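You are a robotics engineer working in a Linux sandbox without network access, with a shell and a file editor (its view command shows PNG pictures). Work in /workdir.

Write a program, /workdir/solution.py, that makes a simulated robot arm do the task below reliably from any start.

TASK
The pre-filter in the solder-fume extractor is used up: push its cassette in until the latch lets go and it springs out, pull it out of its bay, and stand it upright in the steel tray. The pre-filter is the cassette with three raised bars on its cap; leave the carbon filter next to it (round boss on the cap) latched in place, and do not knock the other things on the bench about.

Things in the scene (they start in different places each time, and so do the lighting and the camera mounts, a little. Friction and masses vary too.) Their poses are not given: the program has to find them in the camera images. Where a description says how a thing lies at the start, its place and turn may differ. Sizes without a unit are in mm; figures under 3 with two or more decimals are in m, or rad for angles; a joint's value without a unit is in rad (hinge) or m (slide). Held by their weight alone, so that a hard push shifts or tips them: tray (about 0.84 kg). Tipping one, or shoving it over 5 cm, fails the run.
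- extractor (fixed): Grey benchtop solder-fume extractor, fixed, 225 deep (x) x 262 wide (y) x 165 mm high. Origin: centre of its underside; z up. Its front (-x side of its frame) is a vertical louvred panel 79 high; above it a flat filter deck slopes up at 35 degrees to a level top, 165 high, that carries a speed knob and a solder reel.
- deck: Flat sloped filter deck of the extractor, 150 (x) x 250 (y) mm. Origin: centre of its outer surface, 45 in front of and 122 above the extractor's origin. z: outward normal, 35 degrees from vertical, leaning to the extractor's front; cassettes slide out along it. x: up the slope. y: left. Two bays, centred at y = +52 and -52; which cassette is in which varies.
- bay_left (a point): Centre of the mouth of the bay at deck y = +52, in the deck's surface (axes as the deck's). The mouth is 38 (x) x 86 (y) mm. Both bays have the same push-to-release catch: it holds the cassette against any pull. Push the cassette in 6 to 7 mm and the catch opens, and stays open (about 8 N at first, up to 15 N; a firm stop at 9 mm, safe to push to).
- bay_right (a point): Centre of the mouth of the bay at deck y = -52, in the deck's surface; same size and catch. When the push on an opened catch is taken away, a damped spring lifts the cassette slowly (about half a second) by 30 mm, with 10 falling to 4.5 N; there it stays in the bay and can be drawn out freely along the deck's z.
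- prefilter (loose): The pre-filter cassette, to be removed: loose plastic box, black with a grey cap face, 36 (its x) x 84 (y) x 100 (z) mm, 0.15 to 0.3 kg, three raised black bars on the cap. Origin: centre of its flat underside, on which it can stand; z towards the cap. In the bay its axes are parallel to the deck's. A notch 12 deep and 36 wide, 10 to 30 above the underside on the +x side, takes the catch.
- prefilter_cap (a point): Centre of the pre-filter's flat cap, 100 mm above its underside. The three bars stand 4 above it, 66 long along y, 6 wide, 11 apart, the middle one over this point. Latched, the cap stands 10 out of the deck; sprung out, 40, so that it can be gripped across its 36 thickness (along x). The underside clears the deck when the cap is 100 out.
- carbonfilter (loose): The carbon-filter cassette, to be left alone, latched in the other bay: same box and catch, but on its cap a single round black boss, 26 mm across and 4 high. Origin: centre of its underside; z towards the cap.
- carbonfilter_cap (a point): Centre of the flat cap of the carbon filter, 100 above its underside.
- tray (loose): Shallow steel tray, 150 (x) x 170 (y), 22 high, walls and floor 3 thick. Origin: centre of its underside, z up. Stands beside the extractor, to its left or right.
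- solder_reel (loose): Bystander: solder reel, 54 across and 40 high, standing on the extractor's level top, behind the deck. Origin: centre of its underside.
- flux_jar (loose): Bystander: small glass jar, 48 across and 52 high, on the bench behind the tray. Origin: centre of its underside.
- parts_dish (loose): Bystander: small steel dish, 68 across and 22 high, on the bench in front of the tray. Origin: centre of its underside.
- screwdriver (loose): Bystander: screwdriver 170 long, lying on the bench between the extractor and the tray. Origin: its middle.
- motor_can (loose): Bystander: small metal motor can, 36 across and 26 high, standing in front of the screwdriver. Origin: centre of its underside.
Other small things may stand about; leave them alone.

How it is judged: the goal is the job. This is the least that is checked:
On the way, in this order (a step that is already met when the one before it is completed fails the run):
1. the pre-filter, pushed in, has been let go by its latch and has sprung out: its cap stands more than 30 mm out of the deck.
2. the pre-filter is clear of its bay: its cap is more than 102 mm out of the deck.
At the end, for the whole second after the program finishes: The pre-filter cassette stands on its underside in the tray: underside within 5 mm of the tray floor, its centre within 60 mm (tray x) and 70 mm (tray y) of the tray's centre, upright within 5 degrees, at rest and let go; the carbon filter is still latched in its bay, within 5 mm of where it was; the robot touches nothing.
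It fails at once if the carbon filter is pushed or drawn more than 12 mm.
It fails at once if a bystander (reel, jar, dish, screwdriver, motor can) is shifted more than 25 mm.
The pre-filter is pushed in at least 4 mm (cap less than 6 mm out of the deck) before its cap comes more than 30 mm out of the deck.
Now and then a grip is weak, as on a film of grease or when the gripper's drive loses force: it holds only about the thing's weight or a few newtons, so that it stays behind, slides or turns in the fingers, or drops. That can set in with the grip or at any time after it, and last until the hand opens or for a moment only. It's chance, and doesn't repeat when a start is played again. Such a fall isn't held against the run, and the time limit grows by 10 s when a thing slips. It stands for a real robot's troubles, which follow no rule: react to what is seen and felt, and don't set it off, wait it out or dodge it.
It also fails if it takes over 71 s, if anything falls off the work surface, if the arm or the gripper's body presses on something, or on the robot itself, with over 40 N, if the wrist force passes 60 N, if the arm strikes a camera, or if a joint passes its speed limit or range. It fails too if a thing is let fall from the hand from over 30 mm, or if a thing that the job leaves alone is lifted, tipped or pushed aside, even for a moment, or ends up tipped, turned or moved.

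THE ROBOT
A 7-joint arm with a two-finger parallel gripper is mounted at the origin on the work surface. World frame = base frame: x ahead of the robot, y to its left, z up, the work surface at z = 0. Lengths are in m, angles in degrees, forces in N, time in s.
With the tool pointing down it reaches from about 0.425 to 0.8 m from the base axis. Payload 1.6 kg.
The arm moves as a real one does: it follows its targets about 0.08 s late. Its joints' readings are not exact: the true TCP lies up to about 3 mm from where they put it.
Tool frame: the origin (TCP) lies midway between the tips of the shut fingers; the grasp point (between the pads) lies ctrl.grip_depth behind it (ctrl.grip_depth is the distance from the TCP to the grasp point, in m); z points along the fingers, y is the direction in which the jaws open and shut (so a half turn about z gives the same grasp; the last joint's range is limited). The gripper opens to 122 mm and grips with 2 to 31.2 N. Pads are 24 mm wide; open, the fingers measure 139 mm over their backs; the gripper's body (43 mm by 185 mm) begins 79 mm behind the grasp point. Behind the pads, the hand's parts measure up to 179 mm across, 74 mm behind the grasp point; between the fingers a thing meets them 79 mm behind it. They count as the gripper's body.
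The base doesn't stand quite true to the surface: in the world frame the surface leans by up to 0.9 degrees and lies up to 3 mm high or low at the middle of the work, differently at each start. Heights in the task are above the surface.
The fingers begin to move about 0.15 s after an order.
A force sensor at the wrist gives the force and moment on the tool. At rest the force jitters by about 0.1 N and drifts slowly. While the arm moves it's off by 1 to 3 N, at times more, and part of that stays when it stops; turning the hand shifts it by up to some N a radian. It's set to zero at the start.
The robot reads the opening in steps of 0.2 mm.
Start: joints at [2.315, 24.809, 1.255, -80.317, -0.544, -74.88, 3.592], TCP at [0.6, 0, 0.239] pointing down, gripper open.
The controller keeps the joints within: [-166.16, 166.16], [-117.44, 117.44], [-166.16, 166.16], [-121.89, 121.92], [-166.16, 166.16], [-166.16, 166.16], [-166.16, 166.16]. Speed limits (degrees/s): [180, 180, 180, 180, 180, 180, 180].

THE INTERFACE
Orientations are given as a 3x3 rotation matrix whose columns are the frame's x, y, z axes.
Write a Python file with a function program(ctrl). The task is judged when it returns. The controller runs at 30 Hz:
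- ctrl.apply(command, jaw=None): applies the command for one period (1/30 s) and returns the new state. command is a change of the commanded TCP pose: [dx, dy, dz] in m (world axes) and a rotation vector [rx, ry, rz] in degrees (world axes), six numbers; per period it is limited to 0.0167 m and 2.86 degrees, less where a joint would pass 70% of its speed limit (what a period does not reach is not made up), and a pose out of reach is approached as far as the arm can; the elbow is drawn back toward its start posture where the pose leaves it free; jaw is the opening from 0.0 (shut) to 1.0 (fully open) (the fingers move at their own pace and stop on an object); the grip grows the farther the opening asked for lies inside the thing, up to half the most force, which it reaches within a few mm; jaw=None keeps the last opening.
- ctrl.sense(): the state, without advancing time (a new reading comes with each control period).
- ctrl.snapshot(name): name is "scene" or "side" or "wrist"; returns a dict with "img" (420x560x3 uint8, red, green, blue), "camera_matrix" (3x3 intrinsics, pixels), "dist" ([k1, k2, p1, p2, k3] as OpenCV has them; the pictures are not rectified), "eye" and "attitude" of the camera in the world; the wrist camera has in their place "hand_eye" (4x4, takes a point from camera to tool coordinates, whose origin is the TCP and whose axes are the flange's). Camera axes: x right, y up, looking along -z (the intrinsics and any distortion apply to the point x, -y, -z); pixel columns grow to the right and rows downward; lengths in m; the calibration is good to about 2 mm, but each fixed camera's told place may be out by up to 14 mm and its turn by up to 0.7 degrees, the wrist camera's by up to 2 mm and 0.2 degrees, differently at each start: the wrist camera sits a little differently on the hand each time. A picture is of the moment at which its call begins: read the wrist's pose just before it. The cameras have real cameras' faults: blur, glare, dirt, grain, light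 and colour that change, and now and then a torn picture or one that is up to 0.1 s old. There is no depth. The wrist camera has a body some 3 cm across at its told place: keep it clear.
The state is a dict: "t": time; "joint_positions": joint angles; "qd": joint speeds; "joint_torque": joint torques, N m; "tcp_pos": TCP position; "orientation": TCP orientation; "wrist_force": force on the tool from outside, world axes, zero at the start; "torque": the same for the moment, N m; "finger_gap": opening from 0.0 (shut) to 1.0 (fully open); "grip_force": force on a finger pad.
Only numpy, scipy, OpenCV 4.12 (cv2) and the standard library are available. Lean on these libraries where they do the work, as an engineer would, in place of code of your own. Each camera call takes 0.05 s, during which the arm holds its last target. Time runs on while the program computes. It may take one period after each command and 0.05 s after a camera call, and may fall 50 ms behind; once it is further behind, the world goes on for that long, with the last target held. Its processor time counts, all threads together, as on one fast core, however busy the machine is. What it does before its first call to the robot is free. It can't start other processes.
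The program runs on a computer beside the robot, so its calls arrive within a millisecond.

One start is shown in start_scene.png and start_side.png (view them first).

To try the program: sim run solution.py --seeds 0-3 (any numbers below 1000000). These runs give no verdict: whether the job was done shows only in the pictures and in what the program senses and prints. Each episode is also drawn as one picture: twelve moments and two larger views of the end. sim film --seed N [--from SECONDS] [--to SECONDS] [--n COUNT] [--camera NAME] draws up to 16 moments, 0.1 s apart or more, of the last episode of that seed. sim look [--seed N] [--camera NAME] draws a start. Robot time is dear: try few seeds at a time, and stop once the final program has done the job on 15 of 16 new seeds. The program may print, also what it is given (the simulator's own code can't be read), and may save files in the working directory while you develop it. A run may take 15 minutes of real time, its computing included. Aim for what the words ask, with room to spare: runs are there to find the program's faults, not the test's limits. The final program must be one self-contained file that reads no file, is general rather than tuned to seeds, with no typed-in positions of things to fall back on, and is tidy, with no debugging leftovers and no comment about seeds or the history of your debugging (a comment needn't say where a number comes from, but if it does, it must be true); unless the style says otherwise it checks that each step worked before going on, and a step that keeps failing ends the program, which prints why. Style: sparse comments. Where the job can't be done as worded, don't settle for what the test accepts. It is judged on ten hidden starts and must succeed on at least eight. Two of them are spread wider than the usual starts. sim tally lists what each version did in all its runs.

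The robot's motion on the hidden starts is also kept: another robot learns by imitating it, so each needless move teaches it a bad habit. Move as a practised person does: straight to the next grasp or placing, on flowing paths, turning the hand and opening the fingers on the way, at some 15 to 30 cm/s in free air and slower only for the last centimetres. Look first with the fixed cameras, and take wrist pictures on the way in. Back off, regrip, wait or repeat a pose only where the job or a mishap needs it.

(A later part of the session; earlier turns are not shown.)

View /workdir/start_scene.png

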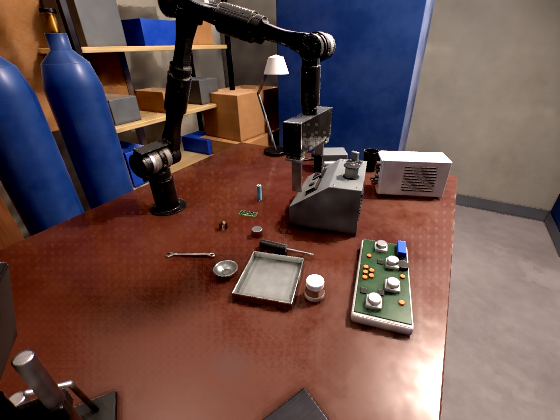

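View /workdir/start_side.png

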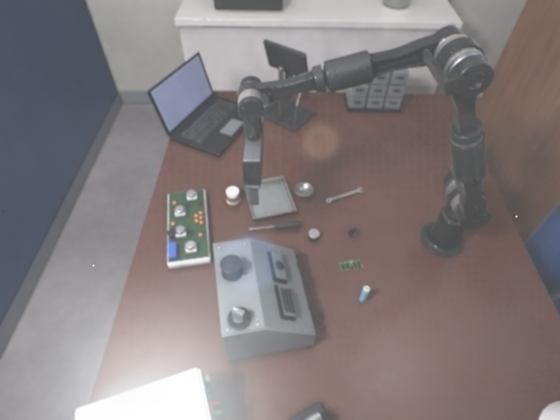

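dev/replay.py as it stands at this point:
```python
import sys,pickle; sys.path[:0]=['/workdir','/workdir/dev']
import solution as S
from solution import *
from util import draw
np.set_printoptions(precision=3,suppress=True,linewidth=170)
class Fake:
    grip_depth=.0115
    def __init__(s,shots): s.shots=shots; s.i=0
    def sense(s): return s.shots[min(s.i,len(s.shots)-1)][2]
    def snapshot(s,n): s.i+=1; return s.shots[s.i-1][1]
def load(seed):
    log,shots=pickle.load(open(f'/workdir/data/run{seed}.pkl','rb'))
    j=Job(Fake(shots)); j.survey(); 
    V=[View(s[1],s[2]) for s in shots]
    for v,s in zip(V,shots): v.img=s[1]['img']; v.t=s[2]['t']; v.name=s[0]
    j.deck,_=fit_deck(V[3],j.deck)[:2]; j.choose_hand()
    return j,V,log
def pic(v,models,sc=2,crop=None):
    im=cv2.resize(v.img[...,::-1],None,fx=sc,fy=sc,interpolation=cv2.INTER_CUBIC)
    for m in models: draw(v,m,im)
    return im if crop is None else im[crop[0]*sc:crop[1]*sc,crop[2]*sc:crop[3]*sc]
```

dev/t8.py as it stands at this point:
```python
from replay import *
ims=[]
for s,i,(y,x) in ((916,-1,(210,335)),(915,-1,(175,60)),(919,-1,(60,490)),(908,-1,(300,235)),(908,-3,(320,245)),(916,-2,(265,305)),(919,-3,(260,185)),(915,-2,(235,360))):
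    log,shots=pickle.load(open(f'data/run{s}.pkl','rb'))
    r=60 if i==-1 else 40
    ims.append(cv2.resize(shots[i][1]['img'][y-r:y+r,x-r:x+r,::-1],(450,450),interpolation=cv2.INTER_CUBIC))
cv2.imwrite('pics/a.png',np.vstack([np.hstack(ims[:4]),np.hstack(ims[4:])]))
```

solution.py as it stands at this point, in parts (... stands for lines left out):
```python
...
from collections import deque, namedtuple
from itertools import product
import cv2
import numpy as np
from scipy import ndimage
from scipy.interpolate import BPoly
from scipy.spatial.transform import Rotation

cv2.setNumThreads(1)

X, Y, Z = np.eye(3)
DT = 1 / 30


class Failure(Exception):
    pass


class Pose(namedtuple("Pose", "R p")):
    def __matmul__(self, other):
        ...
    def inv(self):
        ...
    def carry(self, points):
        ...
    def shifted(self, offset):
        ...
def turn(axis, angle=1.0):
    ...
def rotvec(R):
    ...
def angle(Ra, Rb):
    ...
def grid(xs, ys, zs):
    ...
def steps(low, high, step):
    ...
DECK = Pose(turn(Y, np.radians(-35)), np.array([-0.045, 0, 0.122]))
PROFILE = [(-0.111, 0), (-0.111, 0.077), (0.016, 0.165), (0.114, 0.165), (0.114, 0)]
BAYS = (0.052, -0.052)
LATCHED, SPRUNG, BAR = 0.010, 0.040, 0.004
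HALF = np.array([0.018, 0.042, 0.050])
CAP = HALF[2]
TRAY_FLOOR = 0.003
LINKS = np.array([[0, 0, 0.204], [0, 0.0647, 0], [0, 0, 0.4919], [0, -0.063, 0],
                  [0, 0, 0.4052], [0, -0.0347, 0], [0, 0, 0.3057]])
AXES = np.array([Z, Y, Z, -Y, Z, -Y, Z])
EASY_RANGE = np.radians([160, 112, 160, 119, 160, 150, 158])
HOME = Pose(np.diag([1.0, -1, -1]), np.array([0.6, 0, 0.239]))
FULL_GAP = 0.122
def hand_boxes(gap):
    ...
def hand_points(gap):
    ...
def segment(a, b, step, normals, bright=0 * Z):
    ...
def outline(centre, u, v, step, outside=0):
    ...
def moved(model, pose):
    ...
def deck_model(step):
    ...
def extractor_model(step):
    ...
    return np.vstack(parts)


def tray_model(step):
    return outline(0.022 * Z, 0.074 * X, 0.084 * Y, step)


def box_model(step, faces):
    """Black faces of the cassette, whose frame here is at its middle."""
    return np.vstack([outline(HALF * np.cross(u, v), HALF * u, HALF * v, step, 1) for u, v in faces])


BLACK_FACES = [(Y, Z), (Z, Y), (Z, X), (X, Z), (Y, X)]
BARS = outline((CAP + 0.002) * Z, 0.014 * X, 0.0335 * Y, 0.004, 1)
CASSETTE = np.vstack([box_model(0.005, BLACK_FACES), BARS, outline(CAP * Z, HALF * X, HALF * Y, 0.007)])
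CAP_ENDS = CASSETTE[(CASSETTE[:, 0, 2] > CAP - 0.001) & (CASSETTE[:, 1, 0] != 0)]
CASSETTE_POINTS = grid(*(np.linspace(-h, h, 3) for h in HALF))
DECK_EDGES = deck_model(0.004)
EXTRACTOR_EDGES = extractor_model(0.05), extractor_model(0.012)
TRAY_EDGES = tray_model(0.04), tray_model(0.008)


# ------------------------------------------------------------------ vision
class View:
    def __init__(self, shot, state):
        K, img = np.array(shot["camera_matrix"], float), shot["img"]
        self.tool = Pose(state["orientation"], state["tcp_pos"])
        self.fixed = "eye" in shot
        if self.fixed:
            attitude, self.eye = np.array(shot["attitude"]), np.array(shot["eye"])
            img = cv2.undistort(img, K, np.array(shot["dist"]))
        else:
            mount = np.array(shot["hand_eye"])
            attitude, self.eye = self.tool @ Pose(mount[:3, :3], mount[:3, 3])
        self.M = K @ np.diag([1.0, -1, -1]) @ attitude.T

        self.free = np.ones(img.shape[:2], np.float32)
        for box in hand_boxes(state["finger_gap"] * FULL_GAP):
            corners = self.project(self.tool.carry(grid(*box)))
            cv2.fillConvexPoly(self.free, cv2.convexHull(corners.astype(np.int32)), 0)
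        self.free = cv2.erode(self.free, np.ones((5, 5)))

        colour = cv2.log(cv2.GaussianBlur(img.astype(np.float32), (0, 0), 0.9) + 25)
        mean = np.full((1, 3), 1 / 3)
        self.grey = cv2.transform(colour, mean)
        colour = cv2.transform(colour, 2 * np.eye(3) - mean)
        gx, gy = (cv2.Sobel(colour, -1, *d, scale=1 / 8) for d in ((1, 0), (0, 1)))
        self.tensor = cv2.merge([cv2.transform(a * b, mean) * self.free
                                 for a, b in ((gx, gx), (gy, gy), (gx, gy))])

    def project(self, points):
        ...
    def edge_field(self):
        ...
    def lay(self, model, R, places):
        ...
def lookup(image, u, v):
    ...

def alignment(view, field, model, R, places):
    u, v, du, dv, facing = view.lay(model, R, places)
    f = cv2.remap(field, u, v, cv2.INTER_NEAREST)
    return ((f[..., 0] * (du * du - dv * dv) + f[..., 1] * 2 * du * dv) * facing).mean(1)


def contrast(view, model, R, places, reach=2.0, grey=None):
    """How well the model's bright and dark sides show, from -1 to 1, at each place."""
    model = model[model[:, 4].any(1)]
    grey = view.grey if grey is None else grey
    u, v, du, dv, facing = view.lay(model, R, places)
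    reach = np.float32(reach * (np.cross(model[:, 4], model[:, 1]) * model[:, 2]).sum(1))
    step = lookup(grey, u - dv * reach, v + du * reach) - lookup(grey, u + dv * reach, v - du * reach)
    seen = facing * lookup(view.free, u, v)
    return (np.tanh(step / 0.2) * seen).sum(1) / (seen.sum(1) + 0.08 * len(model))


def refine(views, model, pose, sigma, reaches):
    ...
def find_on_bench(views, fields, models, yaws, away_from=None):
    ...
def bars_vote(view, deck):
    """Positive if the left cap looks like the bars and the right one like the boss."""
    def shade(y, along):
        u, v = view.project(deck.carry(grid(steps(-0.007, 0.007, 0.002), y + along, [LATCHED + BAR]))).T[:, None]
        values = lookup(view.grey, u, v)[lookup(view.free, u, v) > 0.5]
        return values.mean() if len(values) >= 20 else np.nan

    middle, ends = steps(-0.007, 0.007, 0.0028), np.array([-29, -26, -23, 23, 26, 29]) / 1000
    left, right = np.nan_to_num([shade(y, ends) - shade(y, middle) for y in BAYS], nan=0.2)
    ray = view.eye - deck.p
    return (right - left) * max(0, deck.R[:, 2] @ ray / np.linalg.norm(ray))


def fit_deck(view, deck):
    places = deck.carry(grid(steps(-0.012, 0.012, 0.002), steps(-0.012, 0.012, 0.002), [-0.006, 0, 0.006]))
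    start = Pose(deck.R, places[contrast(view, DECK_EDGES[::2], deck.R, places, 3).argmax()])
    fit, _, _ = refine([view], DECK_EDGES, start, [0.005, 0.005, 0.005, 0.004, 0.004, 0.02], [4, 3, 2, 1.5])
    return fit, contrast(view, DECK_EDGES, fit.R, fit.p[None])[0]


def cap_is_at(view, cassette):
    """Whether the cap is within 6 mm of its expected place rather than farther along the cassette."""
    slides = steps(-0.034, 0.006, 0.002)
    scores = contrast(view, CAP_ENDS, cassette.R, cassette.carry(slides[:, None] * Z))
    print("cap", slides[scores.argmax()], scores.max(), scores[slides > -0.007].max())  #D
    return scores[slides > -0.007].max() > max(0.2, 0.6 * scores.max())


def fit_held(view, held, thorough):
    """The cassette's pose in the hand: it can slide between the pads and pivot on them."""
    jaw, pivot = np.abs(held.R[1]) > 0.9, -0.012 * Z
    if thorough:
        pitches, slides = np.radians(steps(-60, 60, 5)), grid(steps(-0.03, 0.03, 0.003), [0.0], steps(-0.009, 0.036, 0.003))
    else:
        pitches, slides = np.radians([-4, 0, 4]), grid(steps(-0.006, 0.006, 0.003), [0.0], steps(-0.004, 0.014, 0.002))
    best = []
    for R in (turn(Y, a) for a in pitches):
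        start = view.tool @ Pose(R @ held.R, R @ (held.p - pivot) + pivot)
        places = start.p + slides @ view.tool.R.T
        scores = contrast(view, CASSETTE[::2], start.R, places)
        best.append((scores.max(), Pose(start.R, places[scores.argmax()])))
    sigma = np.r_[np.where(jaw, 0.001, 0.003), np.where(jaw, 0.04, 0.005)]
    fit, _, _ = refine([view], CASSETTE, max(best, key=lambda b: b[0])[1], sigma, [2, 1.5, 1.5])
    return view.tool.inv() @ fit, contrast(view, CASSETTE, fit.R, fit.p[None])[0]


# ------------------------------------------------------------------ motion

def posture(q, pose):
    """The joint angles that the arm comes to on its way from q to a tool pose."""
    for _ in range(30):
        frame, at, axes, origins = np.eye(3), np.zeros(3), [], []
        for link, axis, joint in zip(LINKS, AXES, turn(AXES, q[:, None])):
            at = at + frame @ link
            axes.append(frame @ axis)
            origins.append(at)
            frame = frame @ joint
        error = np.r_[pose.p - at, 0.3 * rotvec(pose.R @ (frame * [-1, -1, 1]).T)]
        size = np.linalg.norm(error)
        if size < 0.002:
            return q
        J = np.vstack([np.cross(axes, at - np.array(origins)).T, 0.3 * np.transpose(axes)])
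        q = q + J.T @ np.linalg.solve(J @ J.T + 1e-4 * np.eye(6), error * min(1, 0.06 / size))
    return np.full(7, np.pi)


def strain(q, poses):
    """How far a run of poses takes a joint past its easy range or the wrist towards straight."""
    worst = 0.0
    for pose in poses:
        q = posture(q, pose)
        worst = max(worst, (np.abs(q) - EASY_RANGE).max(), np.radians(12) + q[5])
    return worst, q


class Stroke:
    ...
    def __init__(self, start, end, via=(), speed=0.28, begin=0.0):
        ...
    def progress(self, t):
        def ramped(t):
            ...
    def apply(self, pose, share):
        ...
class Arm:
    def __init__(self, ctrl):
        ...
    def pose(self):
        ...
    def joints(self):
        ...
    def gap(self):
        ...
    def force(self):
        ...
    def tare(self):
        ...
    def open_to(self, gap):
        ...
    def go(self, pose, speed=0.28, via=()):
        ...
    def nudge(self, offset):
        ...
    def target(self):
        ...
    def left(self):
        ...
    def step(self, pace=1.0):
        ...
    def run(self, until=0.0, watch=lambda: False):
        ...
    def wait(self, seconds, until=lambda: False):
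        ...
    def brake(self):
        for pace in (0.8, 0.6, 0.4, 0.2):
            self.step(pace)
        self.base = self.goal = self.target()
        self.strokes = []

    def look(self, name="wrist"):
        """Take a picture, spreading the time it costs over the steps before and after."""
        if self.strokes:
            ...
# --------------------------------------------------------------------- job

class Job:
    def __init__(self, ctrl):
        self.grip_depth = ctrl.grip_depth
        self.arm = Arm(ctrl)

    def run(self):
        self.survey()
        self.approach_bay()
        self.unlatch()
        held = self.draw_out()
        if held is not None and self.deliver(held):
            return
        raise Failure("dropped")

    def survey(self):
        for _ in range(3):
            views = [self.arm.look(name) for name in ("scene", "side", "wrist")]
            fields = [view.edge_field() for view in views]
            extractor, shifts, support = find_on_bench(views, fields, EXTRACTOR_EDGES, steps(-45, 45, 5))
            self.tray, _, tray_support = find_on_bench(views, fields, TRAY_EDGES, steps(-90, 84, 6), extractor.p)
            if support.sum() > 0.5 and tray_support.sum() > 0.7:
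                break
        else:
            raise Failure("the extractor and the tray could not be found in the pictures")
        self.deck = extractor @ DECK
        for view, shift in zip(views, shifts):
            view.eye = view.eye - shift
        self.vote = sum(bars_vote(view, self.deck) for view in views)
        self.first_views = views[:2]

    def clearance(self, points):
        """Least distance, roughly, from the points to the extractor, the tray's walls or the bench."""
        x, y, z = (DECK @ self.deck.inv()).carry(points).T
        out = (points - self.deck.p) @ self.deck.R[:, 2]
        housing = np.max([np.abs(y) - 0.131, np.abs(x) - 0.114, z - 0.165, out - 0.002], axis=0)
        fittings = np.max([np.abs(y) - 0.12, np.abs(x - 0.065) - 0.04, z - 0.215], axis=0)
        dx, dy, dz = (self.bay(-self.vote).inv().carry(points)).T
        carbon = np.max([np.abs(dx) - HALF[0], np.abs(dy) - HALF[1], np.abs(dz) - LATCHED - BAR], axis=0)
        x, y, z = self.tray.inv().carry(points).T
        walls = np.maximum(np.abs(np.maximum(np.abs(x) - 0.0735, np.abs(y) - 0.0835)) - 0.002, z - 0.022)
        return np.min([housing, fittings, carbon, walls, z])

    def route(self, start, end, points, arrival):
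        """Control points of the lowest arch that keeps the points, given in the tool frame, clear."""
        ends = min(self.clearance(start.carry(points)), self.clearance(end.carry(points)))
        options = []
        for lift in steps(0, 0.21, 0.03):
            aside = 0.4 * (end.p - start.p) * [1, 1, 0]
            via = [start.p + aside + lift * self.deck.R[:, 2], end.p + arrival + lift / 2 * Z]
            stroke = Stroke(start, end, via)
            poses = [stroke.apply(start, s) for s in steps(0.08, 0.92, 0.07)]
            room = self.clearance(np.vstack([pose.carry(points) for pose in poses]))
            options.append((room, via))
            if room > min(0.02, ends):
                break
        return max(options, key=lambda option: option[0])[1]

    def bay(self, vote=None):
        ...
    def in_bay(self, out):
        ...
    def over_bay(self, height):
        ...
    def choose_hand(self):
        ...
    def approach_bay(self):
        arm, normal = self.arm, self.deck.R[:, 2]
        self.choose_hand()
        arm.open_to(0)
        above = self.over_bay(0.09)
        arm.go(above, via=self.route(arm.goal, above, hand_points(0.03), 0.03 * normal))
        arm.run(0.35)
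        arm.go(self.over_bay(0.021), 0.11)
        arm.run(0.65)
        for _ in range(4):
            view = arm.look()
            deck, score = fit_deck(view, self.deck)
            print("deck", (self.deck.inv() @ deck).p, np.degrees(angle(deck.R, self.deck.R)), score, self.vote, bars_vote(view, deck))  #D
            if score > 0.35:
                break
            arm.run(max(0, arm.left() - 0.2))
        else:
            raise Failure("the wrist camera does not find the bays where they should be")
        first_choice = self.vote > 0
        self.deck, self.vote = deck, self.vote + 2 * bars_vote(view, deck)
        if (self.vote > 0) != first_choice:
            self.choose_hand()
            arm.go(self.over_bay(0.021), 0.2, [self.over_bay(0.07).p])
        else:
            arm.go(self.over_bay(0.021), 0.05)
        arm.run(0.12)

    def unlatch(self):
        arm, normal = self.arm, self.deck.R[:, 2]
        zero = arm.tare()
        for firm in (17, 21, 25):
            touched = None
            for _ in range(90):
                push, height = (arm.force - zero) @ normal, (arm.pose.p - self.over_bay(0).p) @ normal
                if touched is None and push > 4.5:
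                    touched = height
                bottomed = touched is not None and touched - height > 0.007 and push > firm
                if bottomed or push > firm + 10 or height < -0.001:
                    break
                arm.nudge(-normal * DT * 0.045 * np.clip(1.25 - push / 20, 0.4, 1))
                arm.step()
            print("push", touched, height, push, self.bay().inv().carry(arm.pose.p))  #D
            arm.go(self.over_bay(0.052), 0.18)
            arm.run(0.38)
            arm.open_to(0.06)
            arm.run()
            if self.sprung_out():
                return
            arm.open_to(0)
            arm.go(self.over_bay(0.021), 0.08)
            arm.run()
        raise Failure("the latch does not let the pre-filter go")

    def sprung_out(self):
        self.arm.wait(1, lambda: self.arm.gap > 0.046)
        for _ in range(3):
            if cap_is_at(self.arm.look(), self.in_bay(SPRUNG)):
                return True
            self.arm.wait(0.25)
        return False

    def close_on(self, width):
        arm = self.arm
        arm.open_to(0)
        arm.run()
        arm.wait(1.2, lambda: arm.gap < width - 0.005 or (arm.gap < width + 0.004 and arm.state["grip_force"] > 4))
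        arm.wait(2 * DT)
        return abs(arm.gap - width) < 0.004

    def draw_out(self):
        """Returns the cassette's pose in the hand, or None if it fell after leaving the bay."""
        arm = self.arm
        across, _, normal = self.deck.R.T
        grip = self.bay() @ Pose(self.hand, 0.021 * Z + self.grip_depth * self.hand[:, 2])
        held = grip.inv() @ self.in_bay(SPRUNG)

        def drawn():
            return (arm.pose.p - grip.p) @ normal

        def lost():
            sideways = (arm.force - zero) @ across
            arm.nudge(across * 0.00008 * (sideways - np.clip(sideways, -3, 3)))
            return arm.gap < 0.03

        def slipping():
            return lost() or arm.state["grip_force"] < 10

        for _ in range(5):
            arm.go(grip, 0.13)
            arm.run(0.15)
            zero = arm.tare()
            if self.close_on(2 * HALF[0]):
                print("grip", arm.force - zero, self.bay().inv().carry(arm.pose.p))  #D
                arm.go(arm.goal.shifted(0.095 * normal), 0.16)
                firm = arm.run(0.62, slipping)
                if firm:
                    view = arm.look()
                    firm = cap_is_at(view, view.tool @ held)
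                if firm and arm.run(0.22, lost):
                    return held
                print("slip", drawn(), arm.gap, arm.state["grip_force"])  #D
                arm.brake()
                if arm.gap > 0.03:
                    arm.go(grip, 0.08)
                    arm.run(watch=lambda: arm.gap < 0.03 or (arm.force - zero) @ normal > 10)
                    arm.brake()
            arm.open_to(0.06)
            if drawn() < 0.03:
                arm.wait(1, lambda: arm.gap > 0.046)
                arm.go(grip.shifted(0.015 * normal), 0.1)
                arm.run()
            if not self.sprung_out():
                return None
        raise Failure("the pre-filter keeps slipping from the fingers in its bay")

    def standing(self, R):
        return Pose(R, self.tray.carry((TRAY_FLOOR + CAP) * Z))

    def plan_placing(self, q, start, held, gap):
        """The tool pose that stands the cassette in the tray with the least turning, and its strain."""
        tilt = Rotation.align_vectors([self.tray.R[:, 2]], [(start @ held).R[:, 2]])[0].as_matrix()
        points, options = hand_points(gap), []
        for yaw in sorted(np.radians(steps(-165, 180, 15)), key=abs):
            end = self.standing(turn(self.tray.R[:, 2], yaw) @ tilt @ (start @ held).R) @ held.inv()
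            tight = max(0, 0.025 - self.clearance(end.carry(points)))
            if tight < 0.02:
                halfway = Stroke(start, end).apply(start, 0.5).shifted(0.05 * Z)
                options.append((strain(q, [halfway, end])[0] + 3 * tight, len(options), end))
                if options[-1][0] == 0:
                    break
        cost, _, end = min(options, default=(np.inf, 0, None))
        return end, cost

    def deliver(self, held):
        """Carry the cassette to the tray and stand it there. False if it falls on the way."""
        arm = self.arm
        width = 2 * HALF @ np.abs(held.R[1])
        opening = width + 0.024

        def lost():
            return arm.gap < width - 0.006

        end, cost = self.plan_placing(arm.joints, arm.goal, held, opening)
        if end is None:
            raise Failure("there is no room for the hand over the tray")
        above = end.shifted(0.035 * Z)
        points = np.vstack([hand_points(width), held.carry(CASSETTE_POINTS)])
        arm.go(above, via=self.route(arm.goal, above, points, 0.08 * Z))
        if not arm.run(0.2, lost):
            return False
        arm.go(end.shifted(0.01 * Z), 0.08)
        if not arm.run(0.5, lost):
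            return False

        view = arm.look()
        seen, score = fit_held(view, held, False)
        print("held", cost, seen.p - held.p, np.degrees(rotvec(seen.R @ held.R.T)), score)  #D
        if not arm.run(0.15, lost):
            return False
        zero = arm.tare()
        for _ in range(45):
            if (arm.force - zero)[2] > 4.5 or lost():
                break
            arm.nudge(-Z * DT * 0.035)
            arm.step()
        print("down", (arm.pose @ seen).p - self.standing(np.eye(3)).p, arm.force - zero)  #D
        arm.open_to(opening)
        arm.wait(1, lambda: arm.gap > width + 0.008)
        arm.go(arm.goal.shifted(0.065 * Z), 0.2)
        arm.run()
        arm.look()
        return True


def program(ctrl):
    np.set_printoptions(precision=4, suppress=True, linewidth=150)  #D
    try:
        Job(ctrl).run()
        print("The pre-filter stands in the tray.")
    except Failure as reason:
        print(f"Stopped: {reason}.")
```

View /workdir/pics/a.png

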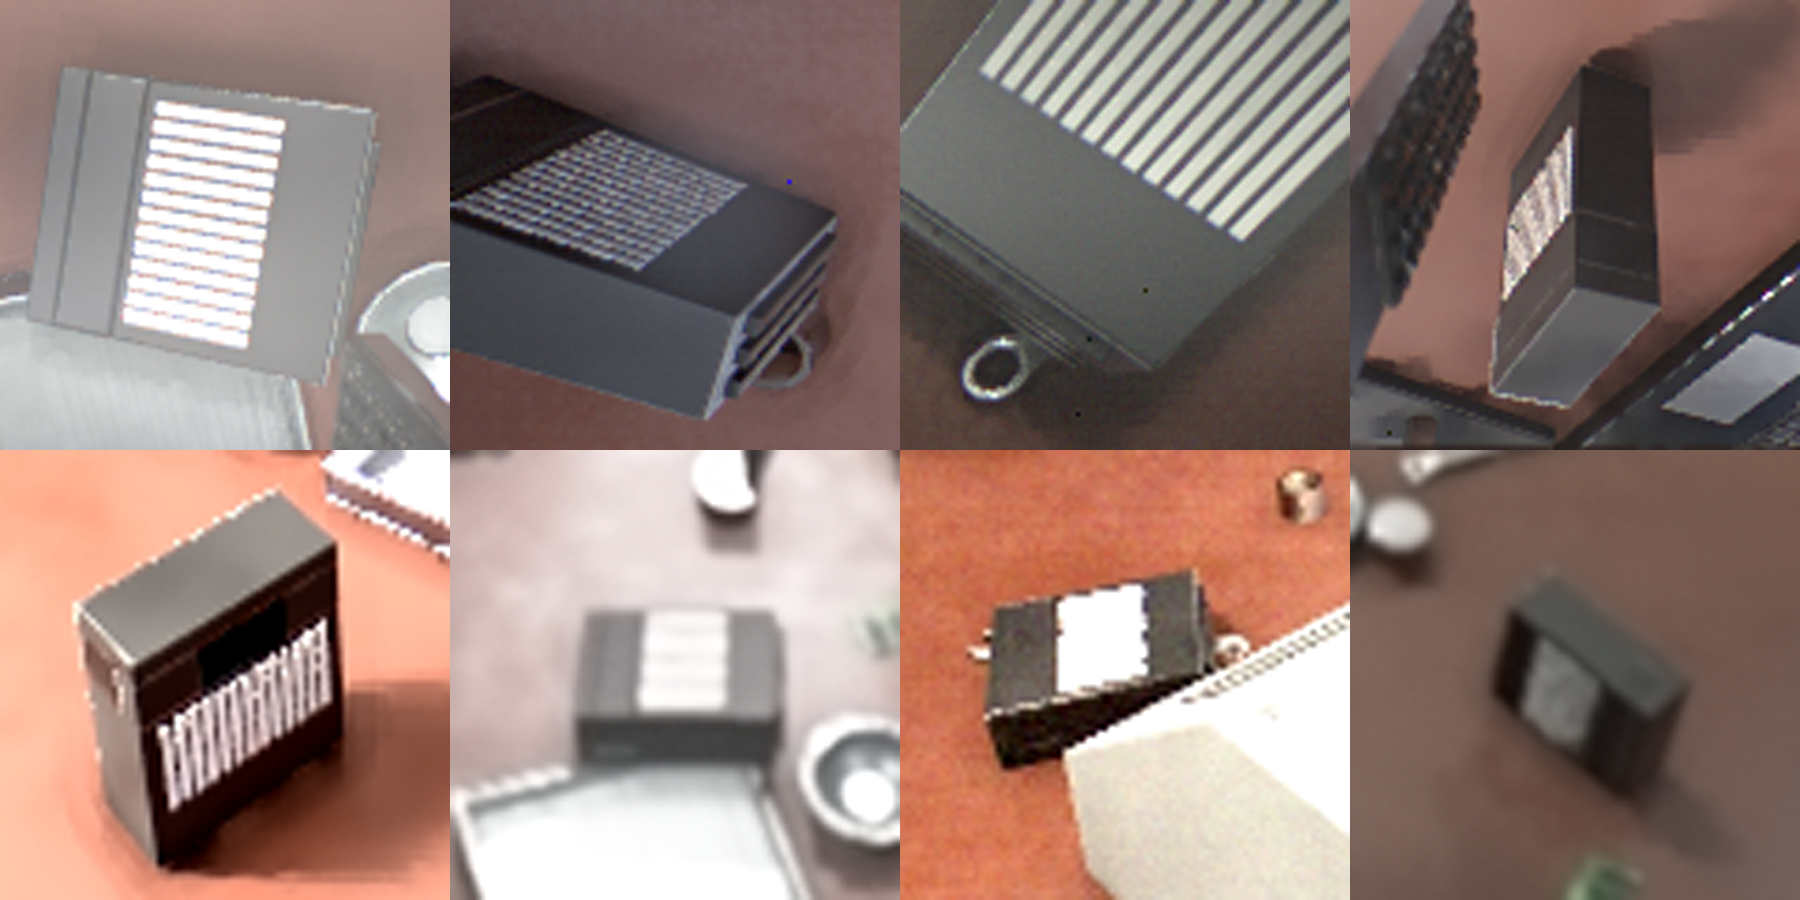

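```bash
cd /workdir; python3 - <<'E'
s=open('solution.py').read()
def cut(a,b,new):
    global s
    i=s.index(a); j=s.index(b,i); s=s[:i]+new+s[j:]
def rep(a,b):
    global s
    assert a in s,a
    s=s.replace(a,b)
cut("def box_model","CASSETTE_POINTS",'''def box_model(centre, half, step):
    parts = []
    for along, u, v in ((X, Y, Z), (Y, Z, X), (Z, X, Y)):
        for a, b in product((u, -u), (v, -v)):
            middle = centre + half * (a + b)
            parts.append(segment(middle - half * along, middle + half * along, step, (a, b)))
    return np.vstack(parts)


def panel_model(height, step):
    """The bright pleated panels on the cassette's wide faces."""
    return np.vstack([outline(HALF * s * X + height * Z, 0.037 * s * Y, 0.021 * Z, step, -1) for s in (1, -1)])


# The cassette's frame is at its middle.
BARS = outline((CAP + 0.002) * Z, 0.014 * X, 0.0335 * Y, 0.004, 1)
RIM = np.vstack([segment(HALF * (Z + s * Y - X), HALF * (Z + s * Y + X), 0.004, (s * Y, s * Y), Z) for s in (1, -1)])
CAP_ENDS = np.vstack([RIM, BARS[BARS[:, 1, 0] != 0]])
PANELS = panel_model(0.0035, 0.004)
RAISED = outline((CAP + BAR) * Z, 0.014 * X, 0.033 * Y, 0.004)
CASSETTE = np.vstack([box_model(0 * Z, HALF, 0.004), PANELS, BARS])
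ROUGH_CASSETTE = np.vstack([box_model(0 * Z, HALF, 0.022), panel_model(0, 0.018)])
''')
rep("RAISED = outline((CAP + BAR) * Z, 0.014 * X, 0.033 * Y, 0.004)\n","")
rep('''        self.grey = cv2.transform(colour, mean)
''','''        self.grey, self.red = cv2.transform(colour, mean), colour[..., 0] - colour[..., 1]
''')
cut("def contrast(","    u, v, du, dv, facing = view.lay(model, R, places)\n    reach",'''def contrast(view, model, R, places, reach=2.0):
    """How well the model's bright and dark sides show, from -1 to 1, at each place."""
    model = model[model[:, 4].any(1)]
''')
rep("step = lookup(grey, u - dv * reach, v + du * reach) - lookup(grey, u + dv * reach, v - du * reach)","step = lookup(view.grey, u - dv * reach, v + du * reach) - lookup(view.grey, u + dv * reach, v - du * reach)")
rep("left, right = np.nan_to_num([shade(y, ends) - shade(y, middle) for y in BAYS], nan=0.2)","left, right = np.nan_to_num([abs(shade(y, ends) - shade(y, middle)) for y in BAYS], nan=0.2)")
rep("grid(steps(-0.012, 0.012, 0.002), steps(-0.012, 0.012, 0.002), [-0.006, 0, 0.006])","grid(steps(-0.016, 0.016, 0.002), steps(-0.012, 0.012, 0.003), [-0.008, 0, 0.008])")
cut("def cap_is_at","# ------------------------------------------------------------------ motion",'''def cap_is_at(view, cassette):
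    """Whether the cap shows near its expected place rather than farther down the cassette's axis."""
    shifts = grid([0.0], steps(-0.002, 0.002, 0.001), steps(-0.034, 0.006, 0.002))
    scores = contrast(view, CAP_ENDS, cassette.R, cassette.carry(shifts))
    print("cap", shifts[scores.argmax()], scores.max(), scores[shifts[:, 2] > -0.009].max())  #D
    return scores[shifts[:, 2] > -0.009].max() > max(0.2, 0.65 * scores.max())


def off_bench(views, points):
    """Per view and point: 1 if the point shows against something not of the bench's colour, or is not seen."""
    bench = grid(steps(0.25, 0.75, 0.03), steps(-0.4, 0.4, 0.03), [0.0])
    rows = []
    for view in views:
        at_bench, at_points = (view.project(p).T[:, None] for p in (bench, points))
        usual = np.percentile(lookup(view.red, *at_bench)[lookup(view.free, *at_bench) > 0.5], 65)
        rows.append(1 - (lookup(view.red * view.free, *at_points)[0] / usual * 2 - 0.5).clip(0, 1))
    return np.array(rows)


def fit_cassette(views, guess, reaches):
    """The best fit near a guess, with the cap at either end, and a score for it."""
    sigma = [0.01, 0.01, 0.01, 0.15, 0.15, 0.15]
    guess = refine(views, CASSETTE, guess, sigma, reaches)[0]
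    fits = []
    for R, shift in product((np.eye(3), turn(X, np.pi)), (-0.003, 0.003)):
        pose, shifts, support = refine(views, CASSETTE, guess @ Pose(R, shift * Z), sigma, [2, 1.5, 1, 1])
        score = 0
        for view, offset, edges in zip(views, shifts, support):
            place = (pose.p + offset)[None]
            panels, bars = (contrast(view, model, pose.R, place)[0] for model in (PANELS, BARS))
            score += (0.5 if view.fixed else 1) * (2 * edges + 0.5 * panels + 0.5 * bars)
        fits.append((score, pose))
    print("fits", np.array([f[0] for f in fits]), np.array([f[1].R[:, 2] @ guess.R[:, 2] for f in fits]).round())  #D
    return max(fits, key=lambda fit: fit[0])


def find_cassette(views, places):
    """Search the places on the bench for the cassette resting on any of its faces."""
    places = places[np.argsort(-off_bench(views, places + 0.02 * Z).sum(0))[:1200]]
    fields, guesses = [view.edge_field() for view in views], []
    for rest, yaw in product((turn(Y, -np.pi / 2), turn(X, np.pi / 2), np.eye(3)), np.radians(steps(0, 168, 12))):
        R, centres = turn(Z, yaw) @ rest, places + (HALF @ np.abs(rest[2]) + 0.003) * Z
        score = sum(3 * alignment(view, field, ROUGH_CASSETTE, R, centres) + contrast(view, ROUGH_CASSETTE, R, centres, 3.5).clip(0)
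                    for view, field in zip(views, fields))
        guesses.append((score.max(), Pose(R, centres[score.argmax()])))
    guesses.sort(key=lambda guess: -guess[0])
    print("guesses", [(round(float(g[0]), 2), g[1].p.round(3).tolist()) for g in guesses[:6]])  #D
    return max((fit_cassette(views, pose, [5, 4, 4, 3, 3, 2]) for _, pose in guesses[:5]), key=lambda fit: fit[0])


''')
cut("    def run(self):\n        self.survey()","    def survey",'''    def run(self):
        self.survey()
        self.approach_bay()
        self.unlatch()
        held, up = self.draw_out(), Z
        for _ in range(5):
            if held is not None and self.deliver(held, up):
                return
            cassette = self.search()
            if self.stands_in_tray(cassette):
                return
            held, up = self.pick_up(cassette)
        raise Failure("the pre-filter keeps falling or will not stand in the tray")

''')
rep("self.first_views = views[:2]","self.first_views = views")
rep('''    def clearance(self, points):
        """Least distance, roughly, from the points to the extractor, the tray's walls or the bench."""''','''    def clearance(self, points, headroom=0.0):
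        """Least distance, roughly, to the extractor, the tray's walls or a layer of clutter on the bench."""''')
cut("        walls = np.maximum(","    def route",'''        outside = np.maximum(np.abs(x) - 0.0735, np.abs(y) - 0.0835)
        walls = np.maximum(np.abs(outside) - 0.002, z - 0.022)
        clutter = np.maximum(-outside, z - headroom)
        return np.min([housing, fittings, carbon, walls, clutter, z])

    def crowding(self, points):
        """The share of the points that the first pictures show to lie in some other thing."""
        return off_bench(self.first_views, points).min(0).mean()

''')
rep("ends = min(self.clearance(start.carry(points)), self.clearance(end.carry(points)))","ends = min(self.clearance(pose.carry(points), 0.055) for pose in (start, end))")
rep("for pose in poses]))\n            options.append((room","for pose in poses]), 0.055)\n            options.append((room")
rep("self.vote + 2 * bars_vote","self.vote + bars_vote")
rep('''            print("push", touched''','''            if bottomed:
                self.deck = self.deck.shifted(normal * np.clip(height - 0.0053, -0.006, 0.012))
            print("push", touched''')
cut("    def close_on","def program",'''    def close_on(self, width):
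        """Finish the approach while the fingers shut. True if they hold something of this width."""
        arm = self.arm
        arm.open_to(0)
        arm.run()
        arm.wait(1.2, lambda: arm.gap < width - 0.005 or (arm.gap < width + 0.004 and arm.state["grip_force"] > 4))
        arm.wait(DT)
        arm.nudge(0.7 * (arm.pose.p - arm.goal.p))
        return abs(arm.gap - width) < 0.004

    def draw_out(self):
        """Returns the cassette's pose in the hand, or None if it fell after leaving the bay."""
        arm, normal = self.arm, self.deck.R[:, 2]
        grip = self.bay() @ Pose(self.hand, 0.021 * Z + self.grip_depth * self.hand[:, 2])

        def lost():
            sideways = self.deck.R.T @ (arm.force - zero) * [1, 1, 0]
            arm.nudge(self.deck.R @ (sideways - sideways.clip(-3, 3)) * 0.0001)
            return arm.gap < 0.03

        def weak():
            return lost() or arm.state["grip_force"] < 10

        for _ in range(5):
            arm.go(grip, 0.13)
            arm.run(0.15)
            zero = arm.tare()
            if self.close_on(2 * HALF[0]):
                print("grip", arm.force - zero, self.bay().inv().carry(arm.pose.p))  #D
                held = Pose(grip.R, arm.pose.p).inv() @ self.in_bay(SPRUNG)
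                arm.go(arm.goal.shifted(0.1 * normal), 0.16)
                if arm.run(0.65, weak):
                    view = arm.look()
                    if cap_is_at(view, view.tool @ held) and arm.run(0.22, lost):
                        return held
                print("The pre-filter slips in the fingers.")
                print("slip", (arm.pose.p - grip.p) @ normal, arm.gap, arm.state["grip_force"])  #D
                arm.brake()
                if arm.gap > 0.03:
                    arm.go(arm.goal.shifted(normal * ((grip.p - arm.goal.p) @ normal)), 0.08)
                    arm.run(watch=lambda: lost() or (arm.force - zero) @ normal > 8)
                    arm.brake()
            arm.open_to(0.06)
            if not self.sprung_out():
                return None
        raise Failure("the pre-filter keeps slipping from the fingers in its bay")

    def plan_placing(self, q, start, held, up):
        """The tool pose that sets the cassette in the tray, its axis `up` upright, with the least turning."""
        vertical, R = self.tray.R[:, 2], (start @ held).R
        R = Rotation.align_vectors([vertical], [R @ up])[0].as_matrix() @ R
        centre = self.tray.carry((TRAY_FLOOR + HALF @ np.abs(up)) * Z)
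        points, options = hand_points(2 * HALF @ np.abs(held.R[1]) + 0.024), []
        for yaw in np.radians(steps(-165, 180, 15)):
            end = Pose(turn(vertical, yaw) @ R, centre) @ held.inv()
            room = min(self.clearance(end.carry(points)) + 0.02, self.clearance(end.carry(points[points[:, 2] < -0.08]), 0.04))
            if room > 0.012:
                options.append((angle(end.R, start.R) + 100 * max(0, 0.024 - room), end))
        best = (np.inf, None)
        for cost, end in sorted(options, key=lambda option: option[0]):
            if cost >= best[0]:
                break
            halfway = Stroke(start, end).apply(start, 0.5).shifted(0.08 * Z)
            best = min(best, (cost + 30 * strain(q, [halfway, end])[0], end), key=lambda option: option[0])
        return best

    def deliver(self, held, up):
        """Carry the cassette to the tray and set it down. True if it is then seen standing there."""
        arm = self.arm
        width = 2 * HALF @ np.abs(held.R[1])

        def lost():
            return arm.gap < width - 0.006

        def landed():
            return lost() or (arm.force - zero)[2] > 4.5

        cost, end = self.plan_placing(arm.joints, arm.goal, held, up)
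        if end is None:
            raise Failure("there is no room for the hand over the tray")
        above = end.shifted(0.035 * Z)
        points = np.vstack([hand_points(width), held.carry(CASSETTE_POINTS)])
        arm.go(above, via=self.route(arm.goal, above, points, 0.08 * Z))
        if arm.run(0.3, lost):
            arm.go(end.shifted(0.008 * Z), 0.075)
        if lost() or not arm.run(0.5, lost):
            print("The pre-filter fell from the fingers.")
            arm.brake()
            return False

        zero = arm.tare()
        if arm.run(0.15, lambda: lost() or (arm.force - zero)[2] > 7):
            zero = arm.tare()
            while not landed() and arm.pose.p[2] > end.p[2] - 0.012 and arm.goal.p[2] > end.p[2] - 0.02:
                arm.nudge(-Z * DT * 0.035)
                arm.step()
        arm.halt()
        print("down", cost, arm.pose.p - end.p, arm.force - zero)  #D
        placed = (end @ held).shifted((arm.pose.p - end.p) * [1, 1, 0.0])
        arm.open_to(width + 0.024)
        arm.wait(1, lambda: arm.gap > width + 0.008)
        arm.go(arm.goal.shifted(0.06 * Z), 0.2)
        arm.run()
        if up[2] < 1:
            return False
        shifts = grid(steps(-0.009, 0.009, 0.003), steps(-0.01, 0.01, 0.002), steps(-0.006, 0.006, 0.003))
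        score = contrast(arm.look(), np.vstack([CAP_ENDS, BARS[::2]]), placed.R, placed.carry(shifts)).max()
        print("stands", score)  #D
        return score > 0.25

    def stands_in_tray(self, cassette):
        R, (x, y, z) = self.tray.inv() @ cassette
        return R[2, 2] > np.cos(np.radians(7)) and abs(x) < 0.055 and abs(y) < 0.065 and z < TRAY_FLOOR + CAP + 0.008

    def travel(self, pose, gap, arrival=0 * Z):
        self.arm.open_to(gap)
        self.arm.go(pose, via=self.route(self.arm.goal, pose, hand_points(gap), arrival))

    def search(self):
        """Look for the loose cassette from above where it was last held, then from farther along the bench."""
        arm = self.arm
        places = grid(steps(0.16, 0.86, 0.01), steps(-0.55, 0.55, 0.01), [0.0])
        x, y, _ = (DECK @ self.deck.inv()).carry(places).T
        places = places[((np.abs(x) > 0.125) | (np.abs(y) > 0.145)) & (np.linalg.norm(places, axis=1) > 0.2)]
        places[:, 2] = self.tray.p[2]
        fits = []
        for spot in (arm.goal.p, self.tray.p, self.deck.p - 0.15 * X, HOME.p):
            level = Rotation.align_vectors([-Z], [arm.goal.R[:, 2]])[0].as_matrix() @ arm.goal.R
            self.travel(Pose(level, np.r_[max(spot[0], 0.42), spot[1], 0.26]), 0.11)
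            arm.run()
            arm.wait(0.2)
            fits.append(find_cassette([self.look(name) for name in ("wrist", "scene", "side")], places))
            print("search", fits[-1][0], fits[-1][1].p, fits[-1][1].R[2])  #D
            if fits[-1][0] > 1.2:
                break
        score, cassette = max(fits, key=lambda fit: fit[0])
        if score < 0.8:
            raise Failure("the fallen pre-filter cannot be found")
        return cassette

    def look(self, name):
        """A picture, with a fixed camera's place as corrected in the survey."""
        view = self.arm.look(name)
        if view.fixed:
            view.eye = self.first_views[CAMERAS.index(name)].eye
        return view

    def grasps(self, cassette):
        """Ways to take the loose cassette: cost, tool pose in its frame, and the axis to be set upright."""
        vertical = cassette.R[2]
        for jaw, swing, reach in product((X, -X, Y, -Y), np.radians(steps(0, 345, 15)), (0.045, 0.02)):
            back = turn(jaw, swing) @ Z
            if abs(jaw @ vertical) > 0.6 or back @ vertical < 0.45:
                continue
            point = np.clip(reach * back, [-0.006, -0.022, -0.03], [0.006, 0.022, 0.03])
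            grasp = Pose(np.c_[np.cross(back, jaw), jaw, -back], point - self.grip_depth * back)
            points = (cassette @ grasp).carry(hand_points(2 * HALF @ np.abs(jaw) + 0.024))
            room = self.clearance(points)
            if room < -0.001:
                continue
            up = Z if back[2] > 0.45 else max((X, -X, Y, -Y), key=lambda axis: axis @ back)
            if up @ back > 0.45:
                lean = np.arccos(back @ vertical) ** 2 + np.arccos(min(1, back @ up)) ** 2
                yield (lean + 0.5 * angle(cassette.R @ grasp.R, self.arm.goal.R) + 6 * (up[2] < 1) + 0.3 * (reach < 0.03)
                       + 300 * max(0, 0.005 - room) + 25 * self.crowding(points[points[:, 2] < 0.06])), grasp, up

    def plan_grasp(self, cassette):
        best, start = (np.inf, None, None), self.arm.goal
        for cost, grasp, up in sorted(self.grasps(cassette), key=lambda option: option[0]):
            if cost >= best[0]:
                break
            tool = cassette @ grasp
            halfway = Stroke(start, tool).apply(start, 0.5).shifted(0.05 * Z)
            worst, q = strain(self.arm.joints, [halfway, tool.shifted(-0.08 * tool.R[:, 2]), tool, tool.shifted(0.1 * Z)])
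            if worst < 0.06:
                cost += 30 * worst + 0.3 * self.plan_placing(q, tool.shifted(0.1 * Z), grasp.inv(), up)[0]
                best = min(best, (cost, grasp, up), key=lambda option: option[0])
        if best[1] is None:
            raise Failure("the fallen pre-filter lies where the hand cannot take it")
        print("grasp", best[0], best[1].R[:, 1], -best[1].R[:, 2], best[1].p, best[2])  #D
        return best[1:]

    def pick_up(self, cassette):
        """Returns the cassette's pose in the hand (None if the grasp missed) and the axis to set upright."""
        arm = self.arm
        for _ in range(3):
            grasp, up = self.plan_grasp(cassette)
            width, tool = 2 * HALF @ np.abs(grasp.R[:, 1]), cassette @ grasp
            self.travel(tool.shifted(-0.075 * tool.R[:, 2]), width + 0.024, 0.04 * Z)
            arm.run()
            arm.wait(0.15)
            score, seen = fit_cassette([self.look(name) for name in ("wrist", "scene", "side")], cassette, [6, 5, 4, 3, 2])
            if (seen.R[:, 0] @ cassette.R[:, 0]) < 0:
                seen = seen @ Pose(turn(Z, np.pi), 0 * Z)
            print("near", score, seen.p - cassette.p, np.degrees(angle(seen.R, cassette.R)), seen.R[2])  #D
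            if score < 0.7:
                return None, up
            agrees, cassette = angle(seen.R, cassette.R) < 0.3, seen
            if agrees:
                break
        else:
            return None, up

        tool = cassette @ grasp
        tool = tool.shifted(max(0, 0.003 - self.tray.inv().carry(tool.carry(hand_points(width)))[:, 2].min()) * Z)
        zero = arm.tare()
        arm.go(tool, 0.07, [tool.p - 0.06 * tool.R[:, 2]])
        if not arm.run(0.1, lambda: np.linalg.norm(arm.force - zero) > 6):
            arm.halt()
        print("reach", arm.pose.p - tool.p, arm.force - zero)  #D
        holds = np.linalg.norm(arm.goal.p - tool.p) < 0.012 and self.close_on(width)
        held = Pose(tool.R, arm.pose.p).inv() @ cassette
        if not holds:
            arm.open_to(width + 0.024)
            arm.wait(0.5)
        arm.go(arm.goal.shifted(0.1 * Z), 0.16)
        arm.run(0.3)
        return (held if holds else None), up


''')
rep('''            self.step(pace)
        self.base = self.goal = self.target()
        self.strokes = []
''','''            self.step(pace)
        self.halt()

    def halt(self):
        self.base = self.goal = self.target()
        self.strokes = []
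''')
rep('for name in ("scene", "side", "wrist")]','for name in CAMERAS]')
rep('for name in ("wrist", "scene", "side")]','for name in CAMERAS]')
rep('DT = 1 / 30\n','DT = 1 / 30\nCAMERAS = ("scene", "side", "wrist")\n')
open('solution.py','w').write(s)
E
cat > dev/t9.py <<'E'
from replay import *
import time
ims=[]
for s in sys.argv[1:]:
    j,V,log=load(s)
    W=V[-3:]
    for i in (0,1): W[i].eye=j.first_views[i].eye
    places = grid(steps(0.16, 0.86, 0.01), steps(-0.55, 0.55, 0.01), [0.0])
    x, y, _ = (DECK @ j.deck.inv()).carry(places).T
    places = places[((np.abs(x) > 0.125) | (np.abs(y) > 0.145)) & (np.linalg.norm(places, axis=1) > 0.2)]
    t=time.process_time(); sc,p=find_cassette(W,places); print(s,sc,p.p,p.R[2],time.process_time()-t)
    j.arm.state=log[-1][0]; j.arm.goal=j.arm.pose
    t=time.process_time()
    try: j.plan_grasp(p)
    except Failure as e: print(e)
    print(time.process_time()-t)
    row=[]
    for v in W:
        c=v.project(p.p); r=45 if v.fixed else 80
        im=cv2.resize(v.img[...,::-1],None,fx=4,fy=4,interpolation=cv2.INTER_CUBIC); draw(v,moved(CASSETTE,p),im); draw(v,moved(BARS,p),im,(0,0,255))
        row.append(cv2.resize(cv2.getRectSubPix(im,(8*r,8*r),tuple(4*c)),(360,360),interpolation=cv2.INTER_AREA))
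    ims.append(np.vstack(row))
cv2.imwrite('pics/a.png',np.hstack(ims))
E
export OMP_NUM_THREADS=1 OPENBLAS_NUM_THREADS=1; python3 dev/t9.py 908 915 916 919 920
```

View /workdir/pics/a.png

```text
guesses [(2.62, [0.77, -0.18, 0.021]), (2.6, [0.61, -0.35, 0.053]), (2.59, [0.83, 0.01, 0.045]), (2.45, [0.85, 0.1, 0.021]), (2.44, [0.61, -0.35, 0.053]), (2.43, [0.77, -0.17, 0.021])]
fits [1.036 1.05  0.843 0.836] [ 1.  1. -1. -1.]
fits [1.29  1.146 1.785 1.725] [ 1.  1. -1. -1.]
fits [0.402 0.387 0.431 0.451] [ 1.  1. -1. -1.]
fits [0.208 0.492 0.582 0.531] [ 1.  1. -1. -1.]
fits [1.29  1.158 1.795 1.721] [ 1.  1. -1. -1.]
908 1.794640283582455 [ 0.608 -0.337  0.055] [-0.005 -0.015 -1.   ] 0.49521497800000014
Traceback (most recent call last):
  File "/workdir/dev/t9.py", line 14, in <module>
    try: j.plan_grasp(p)
         ~~~~~~~~~~~~^^^
  File "/workdir/solution.py", line 836, in plan_grasp
    for cost, grasp, up in sorted(self.grasps(cassette), key=lambda option: option[0]):
                           ~~~~~~^^^^^^^^^^^^^^^^^^^^^^^^^^^^^^^^^^^^^^^^^^^^^^^^^^^^^
  File "/workdir/solution.py", line 832, in grasps
    + 300 * max(0, 0.005 - room) + 25 * self.crowding(points[points[:, 2] < 0.06])), grasp, up
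                                        ~~~~~~~~~~~~~^^^^^^^^^^^^^^^^^^^^^^^^^^^^^
  File "/workdir/solution.py", line 566, in crowding
    return off_bench(self.first_views, points).min(0).mean()
           ~~~~~~~~~^^^^^^^^^^^^^^^^^^^^^^^^^^
  File "/workdir/solution.py", line 338, in off_bench
    rows.append(1 - (lookup(view.red * view.free, *at_points)[0] / usual * 2 - 0.5).clip(0, 1))
                     ~~~~~~^^^^^^^^^^^^^^^^^^^^^^^^^^^^^^^^^^
  File "/workdir/solution.py", line 216, in lookup
    return cv2.remap(image, np.float32(u), np.float32(v), cv2.INTER_LINEAR)
           ~~~~~~~~~^^^^^^^^^^^^^^^^^^^^^^^^^^^^^^^^^^^^^^^^^^^^^^^^^^^^^^^
cv2.error: OpenCV(4.12.0) /io/opencv/modules/imgproc/src/imgwarp.cpp:1703: error: (-215:Assertion failed) !_map1.empty() in function 'remap'
```

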